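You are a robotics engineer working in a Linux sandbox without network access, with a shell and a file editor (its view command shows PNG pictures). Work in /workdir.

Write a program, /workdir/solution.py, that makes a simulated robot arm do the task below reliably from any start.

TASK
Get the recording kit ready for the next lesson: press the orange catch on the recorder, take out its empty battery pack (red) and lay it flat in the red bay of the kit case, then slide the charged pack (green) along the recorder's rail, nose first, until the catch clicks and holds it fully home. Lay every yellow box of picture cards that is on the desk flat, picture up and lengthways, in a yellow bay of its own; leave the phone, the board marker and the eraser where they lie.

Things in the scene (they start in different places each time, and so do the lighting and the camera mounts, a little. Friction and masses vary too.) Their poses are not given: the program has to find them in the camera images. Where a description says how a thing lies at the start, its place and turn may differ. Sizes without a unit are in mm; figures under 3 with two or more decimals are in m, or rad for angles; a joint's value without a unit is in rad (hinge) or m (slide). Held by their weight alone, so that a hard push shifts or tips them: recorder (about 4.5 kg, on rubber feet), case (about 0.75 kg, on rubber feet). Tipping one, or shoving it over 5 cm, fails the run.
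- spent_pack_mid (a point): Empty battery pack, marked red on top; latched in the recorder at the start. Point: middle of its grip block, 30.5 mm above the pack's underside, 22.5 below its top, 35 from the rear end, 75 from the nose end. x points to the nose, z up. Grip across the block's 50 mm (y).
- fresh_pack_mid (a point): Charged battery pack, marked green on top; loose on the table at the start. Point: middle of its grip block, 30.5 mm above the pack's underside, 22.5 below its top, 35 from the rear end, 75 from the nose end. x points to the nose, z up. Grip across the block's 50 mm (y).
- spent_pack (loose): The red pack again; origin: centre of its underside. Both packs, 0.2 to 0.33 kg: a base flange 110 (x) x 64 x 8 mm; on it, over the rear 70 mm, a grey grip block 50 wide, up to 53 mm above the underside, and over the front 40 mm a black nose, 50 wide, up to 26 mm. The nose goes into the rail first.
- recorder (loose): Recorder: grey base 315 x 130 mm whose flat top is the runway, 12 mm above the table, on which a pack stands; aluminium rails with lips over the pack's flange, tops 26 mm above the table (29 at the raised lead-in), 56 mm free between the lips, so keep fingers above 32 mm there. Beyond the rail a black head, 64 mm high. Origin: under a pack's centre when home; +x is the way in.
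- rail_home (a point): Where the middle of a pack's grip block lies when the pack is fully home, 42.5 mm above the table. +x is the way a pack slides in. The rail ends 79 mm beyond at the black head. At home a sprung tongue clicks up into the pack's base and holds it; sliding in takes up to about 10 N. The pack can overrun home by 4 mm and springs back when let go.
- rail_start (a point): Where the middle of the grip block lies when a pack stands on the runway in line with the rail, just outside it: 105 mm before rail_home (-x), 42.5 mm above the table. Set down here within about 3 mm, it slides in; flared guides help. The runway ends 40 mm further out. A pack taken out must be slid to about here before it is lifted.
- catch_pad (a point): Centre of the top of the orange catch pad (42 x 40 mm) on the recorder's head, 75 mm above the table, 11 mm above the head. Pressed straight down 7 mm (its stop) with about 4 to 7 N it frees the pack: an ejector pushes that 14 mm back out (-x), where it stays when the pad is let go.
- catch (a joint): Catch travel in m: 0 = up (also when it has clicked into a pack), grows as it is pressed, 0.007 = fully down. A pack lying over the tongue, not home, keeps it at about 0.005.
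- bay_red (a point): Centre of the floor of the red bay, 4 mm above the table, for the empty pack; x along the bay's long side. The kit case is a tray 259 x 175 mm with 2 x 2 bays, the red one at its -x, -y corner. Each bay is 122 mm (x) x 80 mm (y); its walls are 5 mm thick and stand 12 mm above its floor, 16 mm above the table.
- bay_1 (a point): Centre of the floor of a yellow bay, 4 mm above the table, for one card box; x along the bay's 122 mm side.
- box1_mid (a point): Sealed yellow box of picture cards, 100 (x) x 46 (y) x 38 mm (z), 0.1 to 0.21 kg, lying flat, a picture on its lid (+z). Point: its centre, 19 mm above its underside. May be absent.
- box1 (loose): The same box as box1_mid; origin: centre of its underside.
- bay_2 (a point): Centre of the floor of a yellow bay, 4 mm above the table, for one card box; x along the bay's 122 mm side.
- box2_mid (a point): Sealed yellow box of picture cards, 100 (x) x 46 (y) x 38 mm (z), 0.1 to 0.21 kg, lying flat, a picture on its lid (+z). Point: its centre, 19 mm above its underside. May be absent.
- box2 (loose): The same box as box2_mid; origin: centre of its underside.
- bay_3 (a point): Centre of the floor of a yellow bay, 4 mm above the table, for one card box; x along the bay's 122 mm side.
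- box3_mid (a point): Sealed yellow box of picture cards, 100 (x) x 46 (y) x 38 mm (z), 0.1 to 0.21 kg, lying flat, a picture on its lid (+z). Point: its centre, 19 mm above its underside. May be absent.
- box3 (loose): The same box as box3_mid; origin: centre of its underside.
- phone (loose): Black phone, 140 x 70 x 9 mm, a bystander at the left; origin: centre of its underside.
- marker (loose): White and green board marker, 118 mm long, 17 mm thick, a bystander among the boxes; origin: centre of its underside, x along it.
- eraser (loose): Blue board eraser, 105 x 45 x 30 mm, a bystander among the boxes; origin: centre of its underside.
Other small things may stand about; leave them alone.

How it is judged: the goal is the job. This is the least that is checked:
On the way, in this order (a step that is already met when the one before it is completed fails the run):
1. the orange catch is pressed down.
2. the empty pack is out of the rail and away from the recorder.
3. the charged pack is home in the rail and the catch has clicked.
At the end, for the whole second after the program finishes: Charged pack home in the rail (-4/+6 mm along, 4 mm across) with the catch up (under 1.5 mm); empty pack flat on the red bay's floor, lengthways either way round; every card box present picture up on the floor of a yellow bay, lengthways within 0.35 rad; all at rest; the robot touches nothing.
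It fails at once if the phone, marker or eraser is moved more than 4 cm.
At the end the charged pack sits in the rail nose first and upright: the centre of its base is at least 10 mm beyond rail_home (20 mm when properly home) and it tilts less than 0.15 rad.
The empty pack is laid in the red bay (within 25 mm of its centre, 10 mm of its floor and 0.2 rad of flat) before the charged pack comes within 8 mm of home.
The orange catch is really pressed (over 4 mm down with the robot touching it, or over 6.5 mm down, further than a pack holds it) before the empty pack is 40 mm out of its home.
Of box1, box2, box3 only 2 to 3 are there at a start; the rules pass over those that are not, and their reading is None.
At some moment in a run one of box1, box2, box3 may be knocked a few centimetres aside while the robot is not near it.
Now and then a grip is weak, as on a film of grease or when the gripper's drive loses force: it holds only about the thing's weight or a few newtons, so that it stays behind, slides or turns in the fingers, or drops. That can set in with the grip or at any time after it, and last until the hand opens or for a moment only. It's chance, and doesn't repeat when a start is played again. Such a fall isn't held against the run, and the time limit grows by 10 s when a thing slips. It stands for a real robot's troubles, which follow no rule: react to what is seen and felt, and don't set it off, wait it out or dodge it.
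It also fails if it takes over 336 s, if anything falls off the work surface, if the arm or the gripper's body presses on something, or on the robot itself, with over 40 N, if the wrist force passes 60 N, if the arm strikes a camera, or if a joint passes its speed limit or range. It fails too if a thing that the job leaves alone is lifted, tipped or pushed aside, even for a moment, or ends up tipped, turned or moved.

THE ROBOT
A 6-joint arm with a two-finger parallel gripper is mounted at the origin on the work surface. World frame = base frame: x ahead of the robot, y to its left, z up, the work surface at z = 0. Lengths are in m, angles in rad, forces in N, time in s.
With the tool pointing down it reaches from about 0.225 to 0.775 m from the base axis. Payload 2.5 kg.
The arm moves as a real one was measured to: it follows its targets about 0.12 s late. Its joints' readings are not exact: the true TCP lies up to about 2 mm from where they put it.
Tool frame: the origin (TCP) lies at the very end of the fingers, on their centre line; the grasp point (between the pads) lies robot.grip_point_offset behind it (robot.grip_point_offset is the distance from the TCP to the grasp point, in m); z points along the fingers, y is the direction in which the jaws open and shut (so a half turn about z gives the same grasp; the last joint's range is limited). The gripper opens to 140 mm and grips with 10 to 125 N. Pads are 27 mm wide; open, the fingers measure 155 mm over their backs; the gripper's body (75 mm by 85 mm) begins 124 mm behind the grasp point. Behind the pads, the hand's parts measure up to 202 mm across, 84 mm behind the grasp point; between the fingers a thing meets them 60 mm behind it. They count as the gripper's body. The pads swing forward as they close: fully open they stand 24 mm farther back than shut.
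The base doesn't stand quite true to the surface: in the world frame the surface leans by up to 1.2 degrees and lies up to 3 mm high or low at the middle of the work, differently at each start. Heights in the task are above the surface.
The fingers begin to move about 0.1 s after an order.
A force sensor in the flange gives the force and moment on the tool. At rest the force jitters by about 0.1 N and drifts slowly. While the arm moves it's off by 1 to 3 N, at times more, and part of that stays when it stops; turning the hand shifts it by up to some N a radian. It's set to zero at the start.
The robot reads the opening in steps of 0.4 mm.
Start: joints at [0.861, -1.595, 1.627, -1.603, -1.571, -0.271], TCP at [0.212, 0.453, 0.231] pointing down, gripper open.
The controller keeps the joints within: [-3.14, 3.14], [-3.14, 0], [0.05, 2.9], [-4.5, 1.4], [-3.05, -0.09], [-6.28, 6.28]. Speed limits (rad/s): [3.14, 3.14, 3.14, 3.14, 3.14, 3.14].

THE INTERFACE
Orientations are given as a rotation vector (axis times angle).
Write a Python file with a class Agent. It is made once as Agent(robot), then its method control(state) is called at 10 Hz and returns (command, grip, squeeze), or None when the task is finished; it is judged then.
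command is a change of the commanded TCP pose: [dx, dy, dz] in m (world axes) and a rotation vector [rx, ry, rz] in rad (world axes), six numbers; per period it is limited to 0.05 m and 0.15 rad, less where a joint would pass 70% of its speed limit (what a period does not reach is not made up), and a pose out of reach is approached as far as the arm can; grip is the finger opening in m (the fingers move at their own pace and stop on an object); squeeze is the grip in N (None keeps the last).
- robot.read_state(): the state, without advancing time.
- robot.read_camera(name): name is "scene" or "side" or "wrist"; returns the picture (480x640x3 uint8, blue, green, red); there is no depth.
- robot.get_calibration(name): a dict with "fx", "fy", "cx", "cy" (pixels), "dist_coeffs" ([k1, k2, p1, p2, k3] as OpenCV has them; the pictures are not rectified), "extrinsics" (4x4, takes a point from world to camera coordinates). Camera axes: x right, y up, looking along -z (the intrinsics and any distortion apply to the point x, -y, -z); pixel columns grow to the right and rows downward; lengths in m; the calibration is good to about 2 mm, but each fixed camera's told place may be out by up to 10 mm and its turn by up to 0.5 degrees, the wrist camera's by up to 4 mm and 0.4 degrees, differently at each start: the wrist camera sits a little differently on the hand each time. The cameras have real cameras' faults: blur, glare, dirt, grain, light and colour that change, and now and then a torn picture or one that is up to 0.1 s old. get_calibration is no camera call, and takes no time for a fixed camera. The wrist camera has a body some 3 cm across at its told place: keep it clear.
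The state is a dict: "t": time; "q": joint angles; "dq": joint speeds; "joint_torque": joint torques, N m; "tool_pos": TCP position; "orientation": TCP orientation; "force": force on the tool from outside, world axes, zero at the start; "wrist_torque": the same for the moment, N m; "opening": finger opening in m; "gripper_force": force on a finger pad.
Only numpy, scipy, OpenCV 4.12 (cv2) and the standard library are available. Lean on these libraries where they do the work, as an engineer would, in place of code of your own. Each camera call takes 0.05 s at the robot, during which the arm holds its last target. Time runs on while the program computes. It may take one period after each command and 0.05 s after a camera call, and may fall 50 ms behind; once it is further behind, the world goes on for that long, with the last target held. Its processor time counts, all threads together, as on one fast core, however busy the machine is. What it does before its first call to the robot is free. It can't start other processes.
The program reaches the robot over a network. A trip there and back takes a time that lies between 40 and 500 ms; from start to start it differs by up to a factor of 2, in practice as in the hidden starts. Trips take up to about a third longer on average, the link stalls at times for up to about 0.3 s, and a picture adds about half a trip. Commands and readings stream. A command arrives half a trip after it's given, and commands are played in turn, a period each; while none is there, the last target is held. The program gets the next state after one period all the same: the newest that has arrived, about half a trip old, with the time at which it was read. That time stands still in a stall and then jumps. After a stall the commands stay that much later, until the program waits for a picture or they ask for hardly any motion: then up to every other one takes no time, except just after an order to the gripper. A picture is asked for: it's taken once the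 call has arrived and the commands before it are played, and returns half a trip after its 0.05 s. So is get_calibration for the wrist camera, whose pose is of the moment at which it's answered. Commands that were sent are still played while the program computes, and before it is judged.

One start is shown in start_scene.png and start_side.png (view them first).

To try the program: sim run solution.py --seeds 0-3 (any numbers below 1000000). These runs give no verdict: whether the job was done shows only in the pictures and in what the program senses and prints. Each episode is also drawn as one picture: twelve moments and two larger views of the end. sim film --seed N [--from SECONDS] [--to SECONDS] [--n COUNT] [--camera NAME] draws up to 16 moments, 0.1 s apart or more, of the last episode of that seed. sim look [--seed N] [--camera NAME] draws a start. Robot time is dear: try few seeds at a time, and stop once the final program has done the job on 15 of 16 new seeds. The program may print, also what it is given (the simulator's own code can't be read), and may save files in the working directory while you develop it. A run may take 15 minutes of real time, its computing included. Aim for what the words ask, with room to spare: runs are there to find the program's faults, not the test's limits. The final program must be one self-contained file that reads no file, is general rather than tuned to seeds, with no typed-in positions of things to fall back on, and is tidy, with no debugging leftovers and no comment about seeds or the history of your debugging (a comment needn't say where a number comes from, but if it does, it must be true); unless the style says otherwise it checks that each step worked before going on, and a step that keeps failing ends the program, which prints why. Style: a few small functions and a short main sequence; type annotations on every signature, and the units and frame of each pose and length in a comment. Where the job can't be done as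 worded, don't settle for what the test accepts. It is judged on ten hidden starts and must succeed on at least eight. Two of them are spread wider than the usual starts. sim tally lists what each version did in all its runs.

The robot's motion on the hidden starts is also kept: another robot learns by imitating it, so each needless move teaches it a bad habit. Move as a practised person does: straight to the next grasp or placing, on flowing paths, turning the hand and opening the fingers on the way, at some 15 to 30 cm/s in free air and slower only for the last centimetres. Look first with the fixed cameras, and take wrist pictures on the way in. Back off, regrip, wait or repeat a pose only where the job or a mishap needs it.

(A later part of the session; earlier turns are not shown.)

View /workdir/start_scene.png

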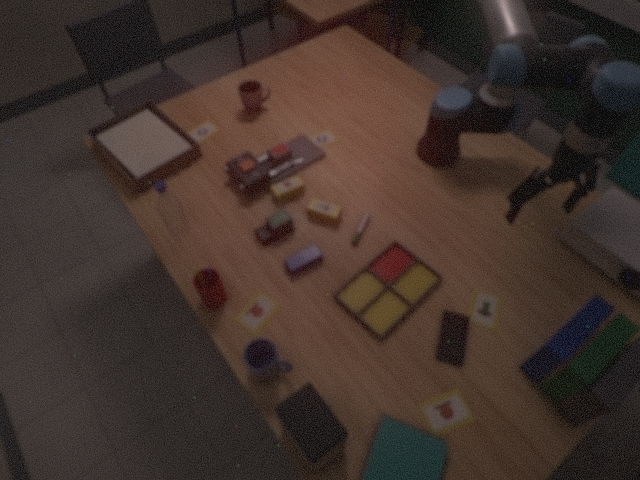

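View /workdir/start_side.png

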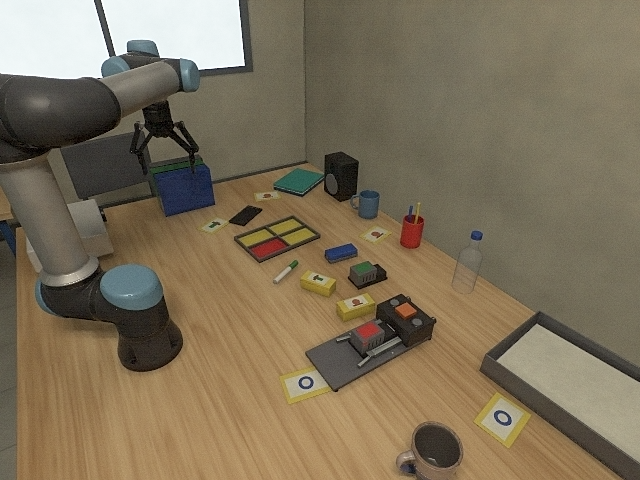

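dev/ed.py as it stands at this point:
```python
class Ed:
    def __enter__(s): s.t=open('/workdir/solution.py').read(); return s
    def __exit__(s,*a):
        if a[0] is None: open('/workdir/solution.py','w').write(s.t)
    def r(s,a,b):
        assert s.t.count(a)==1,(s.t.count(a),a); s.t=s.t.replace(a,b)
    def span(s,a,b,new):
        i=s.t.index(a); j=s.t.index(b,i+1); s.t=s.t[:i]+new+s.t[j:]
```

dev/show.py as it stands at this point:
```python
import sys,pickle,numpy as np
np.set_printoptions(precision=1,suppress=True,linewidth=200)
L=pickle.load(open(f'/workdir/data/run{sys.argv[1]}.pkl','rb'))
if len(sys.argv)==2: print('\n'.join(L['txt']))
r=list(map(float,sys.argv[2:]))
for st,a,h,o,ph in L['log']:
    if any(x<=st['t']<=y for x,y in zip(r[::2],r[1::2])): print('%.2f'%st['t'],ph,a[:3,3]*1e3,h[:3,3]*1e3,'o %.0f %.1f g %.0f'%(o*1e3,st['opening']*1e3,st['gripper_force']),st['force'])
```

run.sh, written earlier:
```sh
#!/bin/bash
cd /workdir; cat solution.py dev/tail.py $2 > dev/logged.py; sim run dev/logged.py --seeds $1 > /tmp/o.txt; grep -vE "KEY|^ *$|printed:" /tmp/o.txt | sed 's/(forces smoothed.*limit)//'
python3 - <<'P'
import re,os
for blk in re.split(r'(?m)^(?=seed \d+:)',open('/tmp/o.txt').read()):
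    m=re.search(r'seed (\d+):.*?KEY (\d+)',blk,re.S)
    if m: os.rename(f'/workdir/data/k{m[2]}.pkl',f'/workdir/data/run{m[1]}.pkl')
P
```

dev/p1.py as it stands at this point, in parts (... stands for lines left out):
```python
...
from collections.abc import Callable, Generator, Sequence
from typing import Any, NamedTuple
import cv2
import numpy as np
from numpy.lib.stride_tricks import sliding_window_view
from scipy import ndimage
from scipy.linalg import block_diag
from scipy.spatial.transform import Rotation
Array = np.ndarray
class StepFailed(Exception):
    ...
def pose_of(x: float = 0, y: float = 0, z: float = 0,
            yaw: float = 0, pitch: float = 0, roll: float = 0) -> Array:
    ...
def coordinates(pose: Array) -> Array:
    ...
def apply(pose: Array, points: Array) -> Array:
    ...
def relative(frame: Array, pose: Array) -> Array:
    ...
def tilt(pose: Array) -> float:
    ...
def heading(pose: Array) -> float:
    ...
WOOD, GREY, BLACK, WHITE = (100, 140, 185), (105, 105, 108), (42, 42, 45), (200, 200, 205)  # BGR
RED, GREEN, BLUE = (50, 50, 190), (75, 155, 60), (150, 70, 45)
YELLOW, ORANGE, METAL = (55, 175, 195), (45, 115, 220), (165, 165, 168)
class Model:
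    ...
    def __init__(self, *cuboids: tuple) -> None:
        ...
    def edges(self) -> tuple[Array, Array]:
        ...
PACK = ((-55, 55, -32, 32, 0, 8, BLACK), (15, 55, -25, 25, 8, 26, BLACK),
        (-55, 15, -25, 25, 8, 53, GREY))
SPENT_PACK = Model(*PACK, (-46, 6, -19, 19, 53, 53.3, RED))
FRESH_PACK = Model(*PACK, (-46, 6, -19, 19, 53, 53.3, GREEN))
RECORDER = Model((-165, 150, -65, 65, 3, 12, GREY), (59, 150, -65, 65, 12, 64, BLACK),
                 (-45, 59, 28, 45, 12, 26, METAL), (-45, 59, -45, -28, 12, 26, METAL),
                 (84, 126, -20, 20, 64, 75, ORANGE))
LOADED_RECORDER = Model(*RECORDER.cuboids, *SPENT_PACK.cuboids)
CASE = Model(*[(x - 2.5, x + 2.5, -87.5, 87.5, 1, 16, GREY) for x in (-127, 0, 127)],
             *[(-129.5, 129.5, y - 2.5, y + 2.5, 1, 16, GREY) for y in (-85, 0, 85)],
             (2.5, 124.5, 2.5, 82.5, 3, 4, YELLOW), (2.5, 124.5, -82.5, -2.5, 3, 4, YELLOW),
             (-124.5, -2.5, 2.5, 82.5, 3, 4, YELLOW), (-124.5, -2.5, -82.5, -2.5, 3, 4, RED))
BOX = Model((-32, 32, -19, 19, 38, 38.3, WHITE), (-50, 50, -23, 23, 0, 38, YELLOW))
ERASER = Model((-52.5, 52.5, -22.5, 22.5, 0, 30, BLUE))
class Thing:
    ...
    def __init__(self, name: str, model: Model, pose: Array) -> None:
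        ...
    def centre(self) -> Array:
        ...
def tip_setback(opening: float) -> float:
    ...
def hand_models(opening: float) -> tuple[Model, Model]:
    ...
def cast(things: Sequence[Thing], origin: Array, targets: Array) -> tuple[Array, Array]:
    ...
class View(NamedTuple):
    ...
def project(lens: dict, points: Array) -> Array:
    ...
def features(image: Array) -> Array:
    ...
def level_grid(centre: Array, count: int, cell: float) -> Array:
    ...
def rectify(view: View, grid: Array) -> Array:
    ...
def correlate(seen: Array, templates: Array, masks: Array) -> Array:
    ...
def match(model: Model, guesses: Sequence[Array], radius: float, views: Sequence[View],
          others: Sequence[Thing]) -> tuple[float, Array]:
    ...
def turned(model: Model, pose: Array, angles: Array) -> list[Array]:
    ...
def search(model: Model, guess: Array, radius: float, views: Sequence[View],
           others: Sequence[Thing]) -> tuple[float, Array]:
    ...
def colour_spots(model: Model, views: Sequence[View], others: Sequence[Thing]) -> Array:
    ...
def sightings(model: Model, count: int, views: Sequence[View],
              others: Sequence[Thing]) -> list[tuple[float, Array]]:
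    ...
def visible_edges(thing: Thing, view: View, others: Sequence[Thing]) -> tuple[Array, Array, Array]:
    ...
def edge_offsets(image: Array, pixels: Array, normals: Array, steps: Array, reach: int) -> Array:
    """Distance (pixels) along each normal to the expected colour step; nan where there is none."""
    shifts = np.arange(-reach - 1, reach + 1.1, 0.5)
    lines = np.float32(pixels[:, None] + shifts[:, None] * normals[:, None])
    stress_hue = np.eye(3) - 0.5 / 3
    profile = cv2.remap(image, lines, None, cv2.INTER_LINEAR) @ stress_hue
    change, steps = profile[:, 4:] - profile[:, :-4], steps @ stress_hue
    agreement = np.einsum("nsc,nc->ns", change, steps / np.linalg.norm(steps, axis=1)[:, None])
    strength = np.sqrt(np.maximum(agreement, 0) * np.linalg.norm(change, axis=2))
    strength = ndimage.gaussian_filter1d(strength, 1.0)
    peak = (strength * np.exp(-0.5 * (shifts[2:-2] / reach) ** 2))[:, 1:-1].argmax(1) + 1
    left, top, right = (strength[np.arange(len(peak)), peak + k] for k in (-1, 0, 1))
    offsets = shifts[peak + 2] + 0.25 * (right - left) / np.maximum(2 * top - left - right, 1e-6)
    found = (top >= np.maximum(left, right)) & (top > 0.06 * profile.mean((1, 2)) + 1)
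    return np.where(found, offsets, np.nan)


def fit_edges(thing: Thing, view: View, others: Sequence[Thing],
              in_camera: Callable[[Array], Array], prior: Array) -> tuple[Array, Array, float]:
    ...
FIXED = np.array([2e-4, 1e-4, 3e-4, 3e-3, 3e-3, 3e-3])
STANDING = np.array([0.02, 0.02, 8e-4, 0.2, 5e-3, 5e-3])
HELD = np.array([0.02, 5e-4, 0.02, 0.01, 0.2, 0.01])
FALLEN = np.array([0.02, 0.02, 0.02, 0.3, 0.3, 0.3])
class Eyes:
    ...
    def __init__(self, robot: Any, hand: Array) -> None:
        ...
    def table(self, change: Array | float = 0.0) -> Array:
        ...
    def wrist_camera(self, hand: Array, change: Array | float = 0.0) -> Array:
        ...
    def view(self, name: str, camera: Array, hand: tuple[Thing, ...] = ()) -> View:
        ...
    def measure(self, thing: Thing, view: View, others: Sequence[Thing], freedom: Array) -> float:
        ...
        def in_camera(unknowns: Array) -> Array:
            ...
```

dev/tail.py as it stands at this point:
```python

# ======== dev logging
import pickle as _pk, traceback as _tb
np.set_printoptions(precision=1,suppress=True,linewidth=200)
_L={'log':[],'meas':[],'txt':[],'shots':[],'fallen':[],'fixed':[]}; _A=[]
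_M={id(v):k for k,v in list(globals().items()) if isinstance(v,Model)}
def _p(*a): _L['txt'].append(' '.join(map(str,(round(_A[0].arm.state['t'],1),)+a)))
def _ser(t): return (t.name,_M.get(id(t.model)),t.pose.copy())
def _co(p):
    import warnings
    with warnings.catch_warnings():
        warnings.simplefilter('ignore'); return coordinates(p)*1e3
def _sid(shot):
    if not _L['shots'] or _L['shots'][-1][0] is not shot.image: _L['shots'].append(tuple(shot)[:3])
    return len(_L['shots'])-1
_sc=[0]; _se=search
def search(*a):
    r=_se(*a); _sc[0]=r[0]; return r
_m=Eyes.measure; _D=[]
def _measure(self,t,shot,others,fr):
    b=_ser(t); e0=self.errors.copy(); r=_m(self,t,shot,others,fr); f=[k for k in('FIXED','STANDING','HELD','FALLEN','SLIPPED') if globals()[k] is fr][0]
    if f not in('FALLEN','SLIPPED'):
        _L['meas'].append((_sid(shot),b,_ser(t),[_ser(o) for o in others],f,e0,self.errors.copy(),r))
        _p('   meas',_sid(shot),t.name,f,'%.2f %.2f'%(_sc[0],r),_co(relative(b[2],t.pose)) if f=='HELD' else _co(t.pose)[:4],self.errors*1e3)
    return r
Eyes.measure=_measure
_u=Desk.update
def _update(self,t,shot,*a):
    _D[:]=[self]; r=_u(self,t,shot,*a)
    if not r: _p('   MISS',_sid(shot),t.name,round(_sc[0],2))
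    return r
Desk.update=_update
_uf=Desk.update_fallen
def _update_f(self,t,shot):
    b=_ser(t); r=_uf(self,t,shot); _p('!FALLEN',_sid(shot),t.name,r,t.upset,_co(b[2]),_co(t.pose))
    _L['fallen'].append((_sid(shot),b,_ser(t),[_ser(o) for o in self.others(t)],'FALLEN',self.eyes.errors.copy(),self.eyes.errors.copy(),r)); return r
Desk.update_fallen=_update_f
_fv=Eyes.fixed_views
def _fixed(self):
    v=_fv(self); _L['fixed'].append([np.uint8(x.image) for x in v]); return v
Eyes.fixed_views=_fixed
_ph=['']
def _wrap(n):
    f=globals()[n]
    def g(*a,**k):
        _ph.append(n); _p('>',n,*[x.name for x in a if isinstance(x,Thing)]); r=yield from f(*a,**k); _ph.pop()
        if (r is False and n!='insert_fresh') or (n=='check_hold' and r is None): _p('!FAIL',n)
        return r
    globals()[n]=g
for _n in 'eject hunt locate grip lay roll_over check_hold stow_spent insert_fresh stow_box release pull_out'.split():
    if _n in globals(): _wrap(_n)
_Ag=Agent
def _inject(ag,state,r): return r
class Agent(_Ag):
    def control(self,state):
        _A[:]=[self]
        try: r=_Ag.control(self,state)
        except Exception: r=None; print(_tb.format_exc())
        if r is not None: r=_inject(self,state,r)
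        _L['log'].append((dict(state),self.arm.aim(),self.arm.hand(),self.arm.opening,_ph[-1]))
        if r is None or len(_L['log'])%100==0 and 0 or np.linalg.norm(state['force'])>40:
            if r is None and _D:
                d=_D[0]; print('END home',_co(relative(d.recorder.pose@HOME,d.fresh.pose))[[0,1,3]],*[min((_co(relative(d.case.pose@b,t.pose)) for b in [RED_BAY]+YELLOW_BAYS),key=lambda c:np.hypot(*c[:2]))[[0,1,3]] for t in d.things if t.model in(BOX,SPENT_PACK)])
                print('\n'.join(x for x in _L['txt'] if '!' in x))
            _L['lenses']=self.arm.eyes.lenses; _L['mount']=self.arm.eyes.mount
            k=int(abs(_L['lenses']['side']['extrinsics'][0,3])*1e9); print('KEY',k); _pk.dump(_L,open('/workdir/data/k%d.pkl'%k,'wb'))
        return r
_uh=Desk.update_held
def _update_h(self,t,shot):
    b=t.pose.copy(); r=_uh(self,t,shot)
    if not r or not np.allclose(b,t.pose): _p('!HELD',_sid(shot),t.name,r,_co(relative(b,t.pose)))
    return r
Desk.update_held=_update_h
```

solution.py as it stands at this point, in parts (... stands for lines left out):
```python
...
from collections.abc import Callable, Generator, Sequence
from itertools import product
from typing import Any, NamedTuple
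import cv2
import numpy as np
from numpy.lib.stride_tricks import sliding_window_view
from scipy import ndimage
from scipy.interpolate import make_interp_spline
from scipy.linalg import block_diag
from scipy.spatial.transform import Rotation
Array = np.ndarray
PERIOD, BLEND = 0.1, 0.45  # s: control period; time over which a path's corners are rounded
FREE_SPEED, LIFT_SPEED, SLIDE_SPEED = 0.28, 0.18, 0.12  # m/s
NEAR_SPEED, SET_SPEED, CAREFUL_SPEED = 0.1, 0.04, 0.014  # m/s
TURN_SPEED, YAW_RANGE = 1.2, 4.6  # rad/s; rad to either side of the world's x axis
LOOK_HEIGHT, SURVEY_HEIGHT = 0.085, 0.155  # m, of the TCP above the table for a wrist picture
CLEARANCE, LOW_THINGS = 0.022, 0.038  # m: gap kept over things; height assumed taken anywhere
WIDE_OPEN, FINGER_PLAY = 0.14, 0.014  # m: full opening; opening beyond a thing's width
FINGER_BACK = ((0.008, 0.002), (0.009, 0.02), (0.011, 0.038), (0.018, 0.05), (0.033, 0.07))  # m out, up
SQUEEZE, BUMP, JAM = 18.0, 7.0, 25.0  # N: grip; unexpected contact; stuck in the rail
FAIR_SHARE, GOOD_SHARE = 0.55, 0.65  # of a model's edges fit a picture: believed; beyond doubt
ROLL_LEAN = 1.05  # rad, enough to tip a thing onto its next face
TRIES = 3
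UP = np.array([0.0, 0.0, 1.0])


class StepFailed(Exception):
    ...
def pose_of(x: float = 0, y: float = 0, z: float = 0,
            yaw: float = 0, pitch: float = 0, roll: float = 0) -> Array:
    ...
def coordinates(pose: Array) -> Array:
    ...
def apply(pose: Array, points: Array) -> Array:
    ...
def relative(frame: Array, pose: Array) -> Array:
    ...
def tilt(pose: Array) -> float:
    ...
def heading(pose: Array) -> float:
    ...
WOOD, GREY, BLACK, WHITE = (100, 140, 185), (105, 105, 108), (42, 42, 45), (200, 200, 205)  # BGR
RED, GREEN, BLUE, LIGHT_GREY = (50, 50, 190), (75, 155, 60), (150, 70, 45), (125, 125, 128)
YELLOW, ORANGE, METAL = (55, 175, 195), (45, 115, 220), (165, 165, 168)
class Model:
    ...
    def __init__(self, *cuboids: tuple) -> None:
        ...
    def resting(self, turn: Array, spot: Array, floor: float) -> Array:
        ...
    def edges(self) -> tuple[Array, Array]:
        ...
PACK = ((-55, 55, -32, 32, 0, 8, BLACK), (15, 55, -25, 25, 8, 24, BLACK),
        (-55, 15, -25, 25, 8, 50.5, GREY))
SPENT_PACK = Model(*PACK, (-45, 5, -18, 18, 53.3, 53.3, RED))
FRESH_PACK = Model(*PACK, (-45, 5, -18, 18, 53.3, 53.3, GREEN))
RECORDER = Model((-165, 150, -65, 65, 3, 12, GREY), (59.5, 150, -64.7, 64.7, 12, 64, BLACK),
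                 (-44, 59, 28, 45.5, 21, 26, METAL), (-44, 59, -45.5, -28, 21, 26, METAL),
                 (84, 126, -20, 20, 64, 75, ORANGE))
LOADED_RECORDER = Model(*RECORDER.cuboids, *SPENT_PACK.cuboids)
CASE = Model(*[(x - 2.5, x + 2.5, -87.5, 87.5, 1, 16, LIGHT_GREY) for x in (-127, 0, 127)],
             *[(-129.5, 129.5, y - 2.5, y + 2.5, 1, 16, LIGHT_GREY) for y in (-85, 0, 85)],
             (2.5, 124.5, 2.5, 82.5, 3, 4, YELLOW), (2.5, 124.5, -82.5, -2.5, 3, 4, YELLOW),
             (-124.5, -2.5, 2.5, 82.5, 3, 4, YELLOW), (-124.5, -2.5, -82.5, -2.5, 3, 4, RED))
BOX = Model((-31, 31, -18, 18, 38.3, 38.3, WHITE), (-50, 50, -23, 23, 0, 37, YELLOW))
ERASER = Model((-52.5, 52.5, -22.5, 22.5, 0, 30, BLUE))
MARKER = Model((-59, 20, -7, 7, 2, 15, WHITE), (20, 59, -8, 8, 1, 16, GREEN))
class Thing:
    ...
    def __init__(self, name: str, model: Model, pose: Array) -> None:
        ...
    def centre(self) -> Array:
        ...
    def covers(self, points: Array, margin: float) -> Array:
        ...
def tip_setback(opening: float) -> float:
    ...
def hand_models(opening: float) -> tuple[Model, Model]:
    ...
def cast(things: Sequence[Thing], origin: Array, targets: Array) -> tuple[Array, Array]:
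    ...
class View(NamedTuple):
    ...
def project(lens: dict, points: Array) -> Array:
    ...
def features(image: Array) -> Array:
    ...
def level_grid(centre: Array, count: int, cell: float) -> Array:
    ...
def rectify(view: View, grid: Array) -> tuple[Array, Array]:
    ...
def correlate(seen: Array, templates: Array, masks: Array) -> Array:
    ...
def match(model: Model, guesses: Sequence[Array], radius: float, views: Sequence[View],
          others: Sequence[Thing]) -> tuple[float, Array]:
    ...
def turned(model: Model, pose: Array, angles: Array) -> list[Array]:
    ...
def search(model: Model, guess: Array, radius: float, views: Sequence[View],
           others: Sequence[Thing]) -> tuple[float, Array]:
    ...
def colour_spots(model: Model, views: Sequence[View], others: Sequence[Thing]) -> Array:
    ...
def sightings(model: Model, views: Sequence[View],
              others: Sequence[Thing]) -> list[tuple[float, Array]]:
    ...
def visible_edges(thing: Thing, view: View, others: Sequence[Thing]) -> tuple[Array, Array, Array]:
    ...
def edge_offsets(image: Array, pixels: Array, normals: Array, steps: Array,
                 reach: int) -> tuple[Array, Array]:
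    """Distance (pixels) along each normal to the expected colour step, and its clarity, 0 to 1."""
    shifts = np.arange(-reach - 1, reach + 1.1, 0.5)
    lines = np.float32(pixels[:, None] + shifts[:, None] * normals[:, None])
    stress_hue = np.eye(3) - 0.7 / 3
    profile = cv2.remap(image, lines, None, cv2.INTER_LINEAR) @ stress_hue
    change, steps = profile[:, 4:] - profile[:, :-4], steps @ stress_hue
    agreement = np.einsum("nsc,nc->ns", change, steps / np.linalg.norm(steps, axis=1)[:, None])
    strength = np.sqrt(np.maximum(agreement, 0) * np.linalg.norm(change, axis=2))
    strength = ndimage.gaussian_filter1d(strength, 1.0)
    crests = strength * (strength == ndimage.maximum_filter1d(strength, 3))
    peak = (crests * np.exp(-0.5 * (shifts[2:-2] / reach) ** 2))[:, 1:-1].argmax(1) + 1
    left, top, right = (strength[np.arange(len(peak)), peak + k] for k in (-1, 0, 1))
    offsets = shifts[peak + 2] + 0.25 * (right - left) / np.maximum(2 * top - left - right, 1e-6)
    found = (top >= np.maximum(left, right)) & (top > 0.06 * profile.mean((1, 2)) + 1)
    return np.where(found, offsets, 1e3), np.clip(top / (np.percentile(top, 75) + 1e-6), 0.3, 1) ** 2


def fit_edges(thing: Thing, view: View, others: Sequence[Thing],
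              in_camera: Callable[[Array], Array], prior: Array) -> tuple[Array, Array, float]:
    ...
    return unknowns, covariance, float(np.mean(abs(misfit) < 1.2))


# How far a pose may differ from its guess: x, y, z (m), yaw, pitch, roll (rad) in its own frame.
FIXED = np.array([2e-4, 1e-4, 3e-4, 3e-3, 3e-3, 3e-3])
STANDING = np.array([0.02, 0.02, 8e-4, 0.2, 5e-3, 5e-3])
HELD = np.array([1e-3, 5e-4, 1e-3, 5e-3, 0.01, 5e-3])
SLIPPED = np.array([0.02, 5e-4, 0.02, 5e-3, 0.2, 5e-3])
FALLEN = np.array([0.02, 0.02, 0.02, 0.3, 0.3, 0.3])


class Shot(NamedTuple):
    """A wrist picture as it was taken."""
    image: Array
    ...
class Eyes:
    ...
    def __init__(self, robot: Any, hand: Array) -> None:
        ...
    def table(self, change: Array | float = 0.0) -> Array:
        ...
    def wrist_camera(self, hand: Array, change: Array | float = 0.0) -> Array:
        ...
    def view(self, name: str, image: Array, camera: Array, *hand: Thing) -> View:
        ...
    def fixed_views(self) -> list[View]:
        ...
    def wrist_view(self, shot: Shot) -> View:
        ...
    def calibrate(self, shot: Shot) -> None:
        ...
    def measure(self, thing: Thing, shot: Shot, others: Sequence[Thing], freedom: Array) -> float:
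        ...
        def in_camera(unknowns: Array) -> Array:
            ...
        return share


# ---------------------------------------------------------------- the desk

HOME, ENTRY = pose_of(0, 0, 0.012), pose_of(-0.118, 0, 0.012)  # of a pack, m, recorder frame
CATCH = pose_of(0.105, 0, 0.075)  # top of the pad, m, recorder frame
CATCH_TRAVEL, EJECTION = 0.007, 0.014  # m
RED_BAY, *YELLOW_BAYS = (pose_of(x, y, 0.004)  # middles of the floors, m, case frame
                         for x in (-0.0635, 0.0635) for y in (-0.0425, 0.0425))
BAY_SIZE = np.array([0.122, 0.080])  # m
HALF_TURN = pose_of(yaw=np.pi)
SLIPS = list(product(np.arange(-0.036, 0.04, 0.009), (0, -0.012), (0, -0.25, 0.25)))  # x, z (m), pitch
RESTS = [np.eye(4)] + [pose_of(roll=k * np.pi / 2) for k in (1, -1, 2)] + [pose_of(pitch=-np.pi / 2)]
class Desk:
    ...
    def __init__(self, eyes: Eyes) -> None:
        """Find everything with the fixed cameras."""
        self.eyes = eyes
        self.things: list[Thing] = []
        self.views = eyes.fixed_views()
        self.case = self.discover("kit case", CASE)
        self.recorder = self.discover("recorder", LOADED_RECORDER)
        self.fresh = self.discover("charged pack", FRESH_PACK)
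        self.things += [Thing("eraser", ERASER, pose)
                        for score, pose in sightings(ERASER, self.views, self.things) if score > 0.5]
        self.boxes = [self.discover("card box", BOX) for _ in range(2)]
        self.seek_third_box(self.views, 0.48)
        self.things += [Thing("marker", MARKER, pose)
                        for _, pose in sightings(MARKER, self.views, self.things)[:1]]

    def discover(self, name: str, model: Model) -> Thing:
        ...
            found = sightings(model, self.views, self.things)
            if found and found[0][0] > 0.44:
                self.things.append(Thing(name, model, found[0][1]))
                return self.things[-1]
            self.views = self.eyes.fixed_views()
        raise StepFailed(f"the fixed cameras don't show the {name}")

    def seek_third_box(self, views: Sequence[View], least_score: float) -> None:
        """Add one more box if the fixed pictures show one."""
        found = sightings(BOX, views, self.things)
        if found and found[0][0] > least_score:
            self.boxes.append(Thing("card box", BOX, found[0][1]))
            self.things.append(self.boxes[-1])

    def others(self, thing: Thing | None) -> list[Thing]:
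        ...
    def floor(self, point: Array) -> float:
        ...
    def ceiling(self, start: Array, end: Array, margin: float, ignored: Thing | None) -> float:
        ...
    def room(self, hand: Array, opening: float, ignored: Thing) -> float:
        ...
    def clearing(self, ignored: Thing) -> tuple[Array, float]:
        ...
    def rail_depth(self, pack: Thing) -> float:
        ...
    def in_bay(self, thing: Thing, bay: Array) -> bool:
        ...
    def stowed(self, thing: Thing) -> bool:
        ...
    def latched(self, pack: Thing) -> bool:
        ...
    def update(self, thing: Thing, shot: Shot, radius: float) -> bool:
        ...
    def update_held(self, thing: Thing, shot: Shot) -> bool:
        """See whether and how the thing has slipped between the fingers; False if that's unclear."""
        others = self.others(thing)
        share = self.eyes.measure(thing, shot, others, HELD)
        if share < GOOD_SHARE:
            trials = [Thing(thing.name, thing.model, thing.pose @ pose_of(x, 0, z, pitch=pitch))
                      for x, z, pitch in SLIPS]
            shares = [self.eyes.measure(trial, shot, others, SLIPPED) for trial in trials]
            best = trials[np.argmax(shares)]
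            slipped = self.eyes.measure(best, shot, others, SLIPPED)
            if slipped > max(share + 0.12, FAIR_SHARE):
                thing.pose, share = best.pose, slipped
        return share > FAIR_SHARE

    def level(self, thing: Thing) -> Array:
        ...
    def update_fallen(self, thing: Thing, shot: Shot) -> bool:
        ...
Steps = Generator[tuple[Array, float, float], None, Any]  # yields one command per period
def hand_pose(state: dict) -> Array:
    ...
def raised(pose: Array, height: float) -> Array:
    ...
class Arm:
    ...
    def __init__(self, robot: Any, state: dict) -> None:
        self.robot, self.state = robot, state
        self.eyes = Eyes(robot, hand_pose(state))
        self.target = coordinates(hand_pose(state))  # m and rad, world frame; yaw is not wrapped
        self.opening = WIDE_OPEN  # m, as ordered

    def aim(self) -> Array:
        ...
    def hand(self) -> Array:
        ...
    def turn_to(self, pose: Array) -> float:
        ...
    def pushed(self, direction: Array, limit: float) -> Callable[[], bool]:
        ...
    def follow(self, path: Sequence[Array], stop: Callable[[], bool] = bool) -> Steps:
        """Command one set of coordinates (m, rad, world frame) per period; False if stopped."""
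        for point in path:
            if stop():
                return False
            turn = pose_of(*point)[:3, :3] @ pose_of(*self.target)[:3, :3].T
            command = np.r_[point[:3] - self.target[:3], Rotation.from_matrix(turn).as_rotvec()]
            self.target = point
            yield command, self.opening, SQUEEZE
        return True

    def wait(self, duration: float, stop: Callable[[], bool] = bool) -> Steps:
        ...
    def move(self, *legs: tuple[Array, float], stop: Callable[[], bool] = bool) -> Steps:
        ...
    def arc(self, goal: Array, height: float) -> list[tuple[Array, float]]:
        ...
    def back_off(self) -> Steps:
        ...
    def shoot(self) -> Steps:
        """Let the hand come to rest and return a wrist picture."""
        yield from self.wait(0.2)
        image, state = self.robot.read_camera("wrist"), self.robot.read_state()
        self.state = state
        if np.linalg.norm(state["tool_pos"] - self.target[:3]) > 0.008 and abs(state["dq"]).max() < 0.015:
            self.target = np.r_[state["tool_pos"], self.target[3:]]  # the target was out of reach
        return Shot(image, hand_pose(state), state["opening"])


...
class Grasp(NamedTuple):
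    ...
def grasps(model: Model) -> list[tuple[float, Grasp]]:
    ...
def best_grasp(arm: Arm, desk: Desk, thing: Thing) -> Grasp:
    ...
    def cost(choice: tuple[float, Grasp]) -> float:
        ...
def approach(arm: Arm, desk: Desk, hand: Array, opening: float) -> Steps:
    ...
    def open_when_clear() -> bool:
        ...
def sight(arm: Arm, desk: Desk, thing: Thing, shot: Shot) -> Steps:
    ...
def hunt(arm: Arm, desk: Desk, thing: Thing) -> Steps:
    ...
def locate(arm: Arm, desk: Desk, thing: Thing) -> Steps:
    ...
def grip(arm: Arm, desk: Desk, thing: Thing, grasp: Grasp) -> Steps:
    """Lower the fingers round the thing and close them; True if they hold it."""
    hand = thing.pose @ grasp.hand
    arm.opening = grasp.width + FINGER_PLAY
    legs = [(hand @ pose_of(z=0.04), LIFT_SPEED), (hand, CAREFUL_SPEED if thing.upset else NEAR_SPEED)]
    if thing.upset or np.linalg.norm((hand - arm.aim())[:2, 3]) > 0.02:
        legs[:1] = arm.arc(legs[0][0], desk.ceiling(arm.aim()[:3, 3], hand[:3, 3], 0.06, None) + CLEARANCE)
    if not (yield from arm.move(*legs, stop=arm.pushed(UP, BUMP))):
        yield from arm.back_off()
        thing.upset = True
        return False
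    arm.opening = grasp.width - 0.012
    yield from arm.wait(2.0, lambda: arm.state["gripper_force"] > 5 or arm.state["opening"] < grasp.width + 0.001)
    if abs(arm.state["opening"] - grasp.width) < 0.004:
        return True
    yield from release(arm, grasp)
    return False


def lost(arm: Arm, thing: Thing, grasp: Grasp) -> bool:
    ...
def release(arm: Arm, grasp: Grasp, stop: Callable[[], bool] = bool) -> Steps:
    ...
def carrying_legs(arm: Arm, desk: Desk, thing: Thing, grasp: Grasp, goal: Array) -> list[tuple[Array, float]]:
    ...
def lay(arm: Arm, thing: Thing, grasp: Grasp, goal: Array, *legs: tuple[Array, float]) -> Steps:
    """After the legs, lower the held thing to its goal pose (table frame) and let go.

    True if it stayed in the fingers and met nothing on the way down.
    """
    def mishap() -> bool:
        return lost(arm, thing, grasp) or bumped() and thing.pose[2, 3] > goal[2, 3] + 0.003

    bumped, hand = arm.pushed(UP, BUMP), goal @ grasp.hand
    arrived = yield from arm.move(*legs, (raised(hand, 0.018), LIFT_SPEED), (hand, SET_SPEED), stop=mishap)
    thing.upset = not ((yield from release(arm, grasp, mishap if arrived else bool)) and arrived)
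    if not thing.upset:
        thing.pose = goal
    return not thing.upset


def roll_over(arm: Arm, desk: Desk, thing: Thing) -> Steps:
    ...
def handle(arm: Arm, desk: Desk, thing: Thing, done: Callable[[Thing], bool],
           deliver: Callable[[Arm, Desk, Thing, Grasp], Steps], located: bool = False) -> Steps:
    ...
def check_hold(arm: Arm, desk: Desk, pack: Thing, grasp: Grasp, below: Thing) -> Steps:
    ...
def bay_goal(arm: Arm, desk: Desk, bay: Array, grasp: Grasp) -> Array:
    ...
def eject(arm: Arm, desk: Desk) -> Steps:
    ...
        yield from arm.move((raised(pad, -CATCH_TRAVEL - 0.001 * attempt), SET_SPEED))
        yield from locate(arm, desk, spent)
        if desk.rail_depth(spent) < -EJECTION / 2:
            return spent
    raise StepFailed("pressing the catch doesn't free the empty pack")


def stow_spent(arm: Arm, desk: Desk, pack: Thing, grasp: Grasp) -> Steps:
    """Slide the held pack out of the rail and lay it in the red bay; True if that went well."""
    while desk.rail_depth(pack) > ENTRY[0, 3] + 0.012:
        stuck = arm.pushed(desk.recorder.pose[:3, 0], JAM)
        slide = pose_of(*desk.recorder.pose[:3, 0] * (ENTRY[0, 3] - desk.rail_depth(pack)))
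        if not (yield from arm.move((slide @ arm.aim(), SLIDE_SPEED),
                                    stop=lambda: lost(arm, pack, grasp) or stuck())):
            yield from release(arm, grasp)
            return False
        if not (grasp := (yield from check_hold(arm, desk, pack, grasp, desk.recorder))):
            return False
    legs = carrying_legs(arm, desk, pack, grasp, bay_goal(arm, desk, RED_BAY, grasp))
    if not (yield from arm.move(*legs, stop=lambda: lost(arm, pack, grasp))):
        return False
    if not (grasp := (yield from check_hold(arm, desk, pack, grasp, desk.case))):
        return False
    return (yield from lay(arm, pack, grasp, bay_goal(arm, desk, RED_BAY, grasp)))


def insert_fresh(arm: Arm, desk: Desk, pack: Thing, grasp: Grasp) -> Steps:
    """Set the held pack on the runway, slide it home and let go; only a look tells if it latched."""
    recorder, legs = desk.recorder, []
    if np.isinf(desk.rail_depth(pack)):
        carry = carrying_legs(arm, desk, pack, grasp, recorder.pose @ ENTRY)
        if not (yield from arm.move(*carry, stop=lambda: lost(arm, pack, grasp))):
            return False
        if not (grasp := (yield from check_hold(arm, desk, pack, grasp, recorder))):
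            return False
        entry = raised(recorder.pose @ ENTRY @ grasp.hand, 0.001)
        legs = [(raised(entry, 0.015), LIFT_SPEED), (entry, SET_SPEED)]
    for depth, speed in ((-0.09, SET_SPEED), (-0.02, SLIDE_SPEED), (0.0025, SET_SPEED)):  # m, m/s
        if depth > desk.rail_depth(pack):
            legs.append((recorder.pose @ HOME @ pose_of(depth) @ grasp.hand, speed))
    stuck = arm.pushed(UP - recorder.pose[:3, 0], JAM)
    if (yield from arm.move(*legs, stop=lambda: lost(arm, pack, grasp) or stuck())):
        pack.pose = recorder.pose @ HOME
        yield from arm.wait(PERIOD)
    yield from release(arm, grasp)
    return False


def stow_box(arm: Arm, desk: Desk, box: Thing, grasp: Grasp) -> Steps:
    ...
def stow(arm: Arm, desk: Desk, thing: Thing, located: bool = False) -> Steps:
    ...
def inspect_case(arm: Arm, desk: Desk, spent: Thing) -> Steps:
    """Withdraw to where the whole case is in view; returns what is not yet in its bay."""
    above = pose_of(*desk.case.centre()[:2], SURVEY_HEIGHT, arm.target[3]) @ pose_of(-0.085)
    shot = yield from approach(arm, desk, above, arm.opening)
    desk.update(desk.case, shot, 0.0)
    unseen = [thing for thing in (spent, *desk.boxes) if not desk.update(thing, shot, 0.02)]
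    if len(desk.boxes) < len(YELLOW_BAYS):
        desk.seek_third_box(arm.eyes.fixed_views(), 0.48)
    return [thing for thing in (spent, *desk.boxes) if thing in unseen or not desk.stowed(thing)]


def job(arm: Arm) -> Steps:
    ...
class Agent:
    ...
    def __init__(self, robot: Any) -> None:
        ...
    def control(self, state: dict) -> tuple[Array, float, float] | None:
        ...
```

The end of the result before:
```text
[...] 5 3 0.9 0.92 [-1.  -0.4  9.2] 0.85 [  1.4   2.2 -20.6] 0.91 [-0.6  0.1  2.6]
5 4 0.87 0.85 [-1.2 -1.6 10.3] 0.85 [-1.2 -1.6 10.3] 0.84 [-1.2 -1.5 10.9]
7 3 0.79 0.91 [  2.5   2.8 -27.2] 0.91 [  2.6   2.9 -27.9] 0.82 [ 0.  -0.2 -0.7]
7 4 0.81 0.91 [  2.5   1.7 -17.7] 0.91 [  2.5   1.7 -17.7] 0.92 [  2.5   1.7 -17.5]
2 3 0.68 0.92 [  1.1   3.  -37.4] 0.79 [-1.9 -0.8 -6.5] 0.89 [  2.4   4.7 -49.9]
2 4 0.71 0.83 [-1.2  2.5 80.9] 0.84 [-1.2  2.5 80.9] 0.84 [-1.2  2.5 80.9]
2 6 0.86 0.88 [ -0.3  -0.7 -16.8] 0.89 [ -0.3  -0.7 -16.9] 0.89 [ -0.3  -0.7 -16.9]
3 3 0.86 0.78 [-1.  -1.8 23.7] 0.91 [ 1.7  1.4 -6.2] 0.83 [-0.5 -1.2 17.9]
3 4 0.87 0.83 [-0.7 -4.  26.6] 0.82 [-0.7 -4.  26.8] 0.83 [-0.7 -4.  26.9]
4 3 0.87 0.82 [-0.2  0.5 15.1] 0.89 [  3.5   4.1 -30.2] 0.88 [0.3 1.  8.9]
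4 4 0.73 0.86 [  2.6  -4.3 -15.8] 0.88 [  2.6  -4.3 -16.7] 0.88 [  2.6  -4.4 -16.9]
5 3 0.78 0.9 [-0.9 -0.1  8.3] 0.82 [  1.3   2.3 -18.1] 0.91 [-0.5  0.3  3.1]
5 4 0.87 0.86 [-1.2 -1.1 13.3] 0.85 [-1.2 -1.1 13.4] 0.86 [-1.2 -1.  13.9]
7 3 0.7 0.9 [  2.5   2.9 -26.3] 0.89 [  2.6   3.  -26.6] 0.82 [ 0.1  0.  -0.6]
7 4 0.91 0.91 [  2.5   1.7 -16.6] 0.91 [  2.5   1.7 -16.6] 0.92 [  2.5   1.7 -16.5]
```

```bash
cd /workdir/dev; python3 - <<'E'
from ed import Ed
with Ed() as e:
    e.r("np.eye(3) - 0.7 / 3","np.eye(3) - 0.5 / 3"); e.r("= 18.0, 7.0, 25.0","= 20.0, 7.0, 20.0")
    e.span("        if share < GOOD_SHARE:\n            trials","        return share > FAIR_SHARE",'''        for freedom, pitches in ((SLID, [0.0]), (TURNED, [-0.45, -0.15, 0.15, 0.45])):  # rad
            if share > 0.75:
                break
            trials = [Thing(thing.name, thing.model, thing.pose @ pose_of(x, 0, z, pitch=pitch))
                      for x in np.arange(-0.04, 0.041, 0.008) for z in (0, -0.011) for pitch in pitches]
            best = max(trials, key=lambda trial: self.eyes.measure(trial, shot, others, freedom))
            slipped = self.eyes.measure(best, shot, others, freedom)
            if slipped > max(share + 0.12, FAIR_SHARE):
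                thing.pose, share = best.pose, slipped
''')
    e.span("SLIPS = ","RESTS = ","")
    e.r("SLIPPED = np.array([0.02, 5e-4, 0.02, 5e-3, 0.2, 5e-3])","SLID = np.array([0.02, 5e-4, 0.02, 5e-3, 0.01, 5e-3])\nTURNED = np.array([0.02, 5e-4, 0.02, 5e-3, 0.2, 5e-3])")
    e.r('''        for point in path:
            if stop():
                return False
''','''        self.give[:] = 0
        for point in path:
            if stop():
                return False
            point = point + np.r_[self.give, 0, 0, 0]
''')
    e.r("  # m, as ordered\n","  # m, as ordered\n        self.give = np.zeros(3)  # m, world axes: how far the present path is shifted to ease a contact\n")
    e.r('''def stow_spent(''','''def slide(arm: Arm, desk: Desk, pack: Thing, grasp: Grasp, *legs: tuple[Array, float]) -> Steps:
    """Take the held pack through (pose in the recorder frame, m/s) legs, giving way to the rail.

    False if the pack is lost or stuck.
    """
    def trouble() -> bool:
        force = (arm.state["force"] - before) @ rail[:3, :3]  # N, along, across, up
        offset = relative(rail, arm.hand() @ np.linalg.inv(grasp.hand))[:3, 3]
        np.copyto(give[1:], offset[1:], where=(abs(force[1:]) > BUMP) & (abs(offset[1:]) < 0.008))
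        arm.give = rail[:3, :3] @ give
        return lost(arm, pack, grasp) or abs(force[0]) > JAM

    rail, before, give = desk.recorder.pose @ HOME, arm.state["force"], np.zeros(3)
    return (yield from arm.move(*[(desk.recorder.pose @ pose @ grasp.hand, speed) for pose, speed in legs],
                                stop=trouble))


def stow_spent(''')
    e.span("        stuck = arm.pushed(desk.recorder","            yield from release",'''        if not (yield from slide(arm, desk, pack, grasp, (ENTRY, SLIDE_SPEED))):
''')
    e.span("        entry = raised(","        pack.pose = recorder.pose @ HOME",'''        legs = [(raised(ENTRY, 0.016), LIFT_SPEED), (raised(ENTRY, 0.001), SET_SPEED)]
    legs += [(HOME @ pose_of(depth, 0, 0.0005), speed)
             for depth, speed in ((-0.095, SET_SPEED), (-0.02, SLIDE_SPEED), (OVERRUN, SET_SPEED))
             if depth > desk.rail_depth(pack)]
    if (yield from slide(arm, desk, pack, grasp, *legs)):
''')
    e.r("CATCH_TRAVEL, EJECTION = 0.007, 0.014  # m","CATCH_TRAVEL, EJECTION, OVERRUN = 0.007, 0.014, 0.0025  # m; the last is pushed beyond home")
    e.r("BUMP), goal @ grasp.hand","BUMP), raised(goal, 0.0015) @ grasp.hand"); e.r("> goal[2, 3] + 0.003","> goal[2, 3] + 0.005")
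    e.r("        yield from self.wait(0.2)","        yield from self.wait(0.3)")
    e.r("self.seek_third_box(self.views, 0.48)","self.seek_third_box(self.views)"); e.r("fixed_views(), 0.48)","fixed_views())"); e.r(", least_score: float)",")"); e.r("> least_score","> 0.48")
E
python3 - <<'E'
s=open('tail.py').read()
s=s.replace("'FALLEN','SLIPPED'","'FALLEN','SLID','TURNED'")
s=s.replace("""            _L['lenses']=self.arm.eyes.lenses; _L['mount']=self.arm.eyes.mount
            k=int(abs(_L['lenses']['side']['extrinsics'][0,3])*1e9); print('KEY',k); _pk.dump(_L,open('/workdir/data/k%d.pkl'%k,'wb'))
""","            _dump(self.arm.eyes)\n").replace("r)); return r\nDesk.update_fallen","r)); _dump(self.eyes); return r\nDesk.update_fallen")
s+='''def _dump(E):
    _L['lenses']=E.lenses; _L['mount']=E.mount
    k=int(abs(_L['lenses']['side']['extrinsics'][0,3])*1e9); print('KEY',k,flush=True)
    with open('/workdir/data/k%d.pkl'%k,'wb') as f: _pk.dump(_L,f)
'''
open('tail.py','w').write(s)
E
./run.sh 4; python3 show.py 4 | cut -c1-150
```

```text
seed 4: ran (47.85 s, 1.01 s of it while the program computed)
  peaks : {'wrist_N': 11.12, 'joint_speed': 0.27}
    END home [-1.7  0.   0. ] [   -0.5     1.3 -3139.8] [-0.4  1.4  1.3] [ 1.7 -0.6 -4.3]
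    15.2 !HELD 4 empty pack True [-0.7  0.  -7.1 -0.   0.  -0. ]
seed 4 drawn, picture: /workdir/pics/film_28_4.png
1 run
0.1    meas 0 hand FIXED 0.00 1.00 [ 212.4  452.7  231.2 1132. ] [-0.6 -1.5  1.7 -0.5  0.2 -0.4  0.   0.   0. ]
0.1 > eject
3.6    meas 1 recorder STANDING 0.87 0.74 [ 479.9  366.7   -0.  -199.7] [-0.6 -1.7  1.8 -0.5  0.1  0.6 -0.5 16.   2.9]
5.6 > locate empty pack
7.4    meas 2 recorder STANDING 0.87 0.85 [ 480.   367.1   -0.  -199.1] [-0.6 -1.7  1.8 -0.6 -0.1  0.7 -0.7 17.1  3.3]
7.4    meas 2 empty pack STANDING 0.93 0.81 [ 464.5  370.3   12.  -202.5] [-0.6 -1.6  1.8 -0.5  0.1  0.4 -0.3 17.5  3.7]
7.4 > grip empty pack
8.8 > stow_spent empty pack
10.1 > check_hold empty pack recorder
10.7    meas 3 recorder STANDING 0.93 0.89 [ 479.3  367.9   -0.  -200.2] [-0.6 -1.6  1.8 -0.5  0.1  0.1 -0.3 17.7  4.2]
10.7    meas 3 empty pack HELD 0.93 0.85 [-0.  0. -0.  0.  0.  0.] [-0.6 -1.6  1.8 -0.5  0.1  0.1 -0.3 17.7  4.2]
14.6 > check_hold empty pack kit case
15.2    meas 4 kit case STANDING 0.83 0.85 [ 449.9 -394.7    0.   -86.8] [-1.  -1.5  1.6 -0.6 -1.4  0.   2.7 18.6 -4.5]
15.2    meas 4 empty pack HELD 0.83 0.68 [ 0.  0.  0. -0.  0. -0.] [-1.  -1.5  1.6 -0.6 -1.4  0.   2.7 18.6 -4.5]
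15.2 !HELD 4 empty pack True [-0.7  0.  -7.1 -0.   0.  -0. ]
15.2 > lay empty pack
16.8 > release
17.1 > locate charged pack
20.2    meas 5 charged pack STANDING 0.92 0.92 [607.1 -16.1   0.  136.3] [-1.1 -1.6  1.6 -0.6 -1.7  0.6  2.9 18.1 -4.7]
20.2    meas 5 eraser STANDING 0.93 0.64 [ 552.7   90.5    0.  -143.5] [-1.1 -1.6  1.6 -0.6 -1.7  0.6  2.9 18.1 -4.7]
20.2 > grip charged pack
21.6 > insert_fresh charged pack
24.3 > check_hold charged pack recorder
24.9    meas 6 recorder STANDING 0.93 0.97 [ 479.1  368.1   -0.  -199. ] [-1.1 -1.6  1.6 -0.6 -1.8  0.7  2.9 18.  -4.8]
24.9    meas 6 charged pack HELD 0.93 0.86 [ 0.  0.  0.  0.  0. -0.] [-1.1 -1.6  1.6 -0.6 -1.8  0.7  2.9 18.  -4.8]
28.0 > release
28.3 > locate charged pack
29.7    meas 7 recorder STANDING 0.93 0.86 [ 480.   366.6   -0.  -200.2] [-1.2 -1.7  1.7 -0.7 -2.3  0.8  2.8 18.8 -5. ]
29.7    meas 7 charged pack STANDING 0.93 0.86 [ 478.6  368.1   12.  -190.8] [-1.2 -1.7  1.7 -0.8 -2.5  1.   2.8 19.6 -4.9]
29.7 > locate card box
31.9    meas 8 card box STANDING 0.77 0.88 [ 679.3  156.8    0.  2767.2] [-1.2 -2.   1.7 -0.7 -2.5  2.3  3.  17.3 -5. ]
31.9 > grip card box
33.2 > stow_box card box
33.2 > lay card box
36.9 > release
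37.2 > locate card box
39.4    meas 9 card box STANDING 0.79 0.85 [ 624.9 -177.1    0.  1107.4] [-1.2 -2.   1.7 -0.7 -2.5  2.3  3.  17.3 -5. ]
39.4 > grip card box
40.8 > stow_box card box
40.8 > lay card box
43.5 > release
45.8    meas 10 kit case STANDING 0.79 0.84 [ 450.6 -394.4    0.   -86.1] [-1.  -2.1  1.7 -0.6 -1.5  3.   2.7 16.6 -4.2]
45.8    meas 10 empty pack STANDING 0.86 0.85 [ 385.3 -432.     4.   -90.4] [-1.  -2.1  1.7 -0.5 -1.4  3.1  2.7 16.8 -4.2]
45.8    meas 10 card box STANDING 0.77 0.91 [ 517.2 -356.1    4.  3057.3] [-1.  -2.   1.7 -0.6 -1.6  2.7  2.8 16.8 -4.5]
45.8    meas 10 card box STANDING 0.85 0.67 [ 509.9 -440.8    4.   -84.8] [-1.  -2.   1.7 -0.6 -1.6  2.4  2.9 16.8 -4.8]
```

```bash
cd /workdir/dev; python3 - <<'E'
from ed import Ed
with Ed() as e:
    e.r("shot._replace(held=(pack,)))\n","shot._replace(held=(pack,)))\n        pack.pose = arm.hand() @ np.linalg.inv(grasp.hand)  # sighting refines the table frame\n")
E
./run.sh 5-10
```

```text
seed 5: ran (46.84 s, 0.66 s of it while the program computed)
  peaks : {'wrist_N': 10.34, 'joint_speed': 0.47}
    END home [-1.2  0.  -0. ] [   0.2    1.1 3133.3] [   0.7    0.5 3141. ] [0.8 0.2 5.7]
seed 6: ran (56.64 s, 0.75 s of it while the program computed)
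  peaks : {'wrist_N': 16.85, 'joint_speed': 0.48}
    END home [0.4 0.  0. ] [   -0.8     0.4 -3134.9] [   1.5    0.6 3141.3] [   -3.7     0.8 -3139.6] [ 1.2 -0.6  3.2]
seed 7: ran (38.98 s, 0.71 s of it while the program computed)
  peaks : {'wrist_N': 32.66, 'joint_speed': 0.56}
    Stopped: the wrist camera doesn't show the recorder.
    END home [-119.6    0.9    0.2] [ -53.4 -203.  1977. ] [  20.  -367.4 -166.5] [  59.3 -207.   406.2] [ 0. -0. -0.]
seed 8: ran (58.38 s, 1.17 s of it while the program computed)
  peaks : {'wrist_N': 38.02, 'joint_speed': 0.35}
    END home [-0.1  0.  -0. ] [   -3.5    -0.2 -3137.8] [   -2.4    -0.1 -3141.2] [-1.2 -0.2 -2. ]
    47.5 !FALLEN 11 card box True False [ 460.     1.8    0.  2356.2    0.     0. ] [ 469.    82.1    0.  2377.7    0.     0. ]
seed 9: ran (50.12 s, 0.58 s of it while the program computed)
  peaks : {'wrist_N': 12.54, 'joint_speed': 0.51}
    END home [ 0.2  0.  -0. ] [-1.6  1.2  6.8] [ 0.1  1.7 -0.2] [0.6 0.2 1.1]
seed 10: ran (53.53 s, 0.48 s of it while the program computed)
  peaks : {'wrist_N': 13.49, 'joint_speed': 0.27}
    END home [0.2 0.  0. ] [-4.2  1.1  1.5] [-3.7  1.2  0.6] [-0.4 -0.1 -2.5]
    10.8 !FAIL stow_spent
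seed 5 drawn, picture: /workdir/pics/film_34_5.png
seed 6 drawn, picture: /workdir/pics/film_34_6.png
seed 7 drawn, picture: /workdir/pics/film_34_7.png
seed 8 drawn, picture: /workdir/pics/film_34_8.png
seed 9 drawn, picture: /workdir/pics/film_34_9.png
seed 10 drawn, picture: /workdir/pics/film_34_10.png
6 run
```

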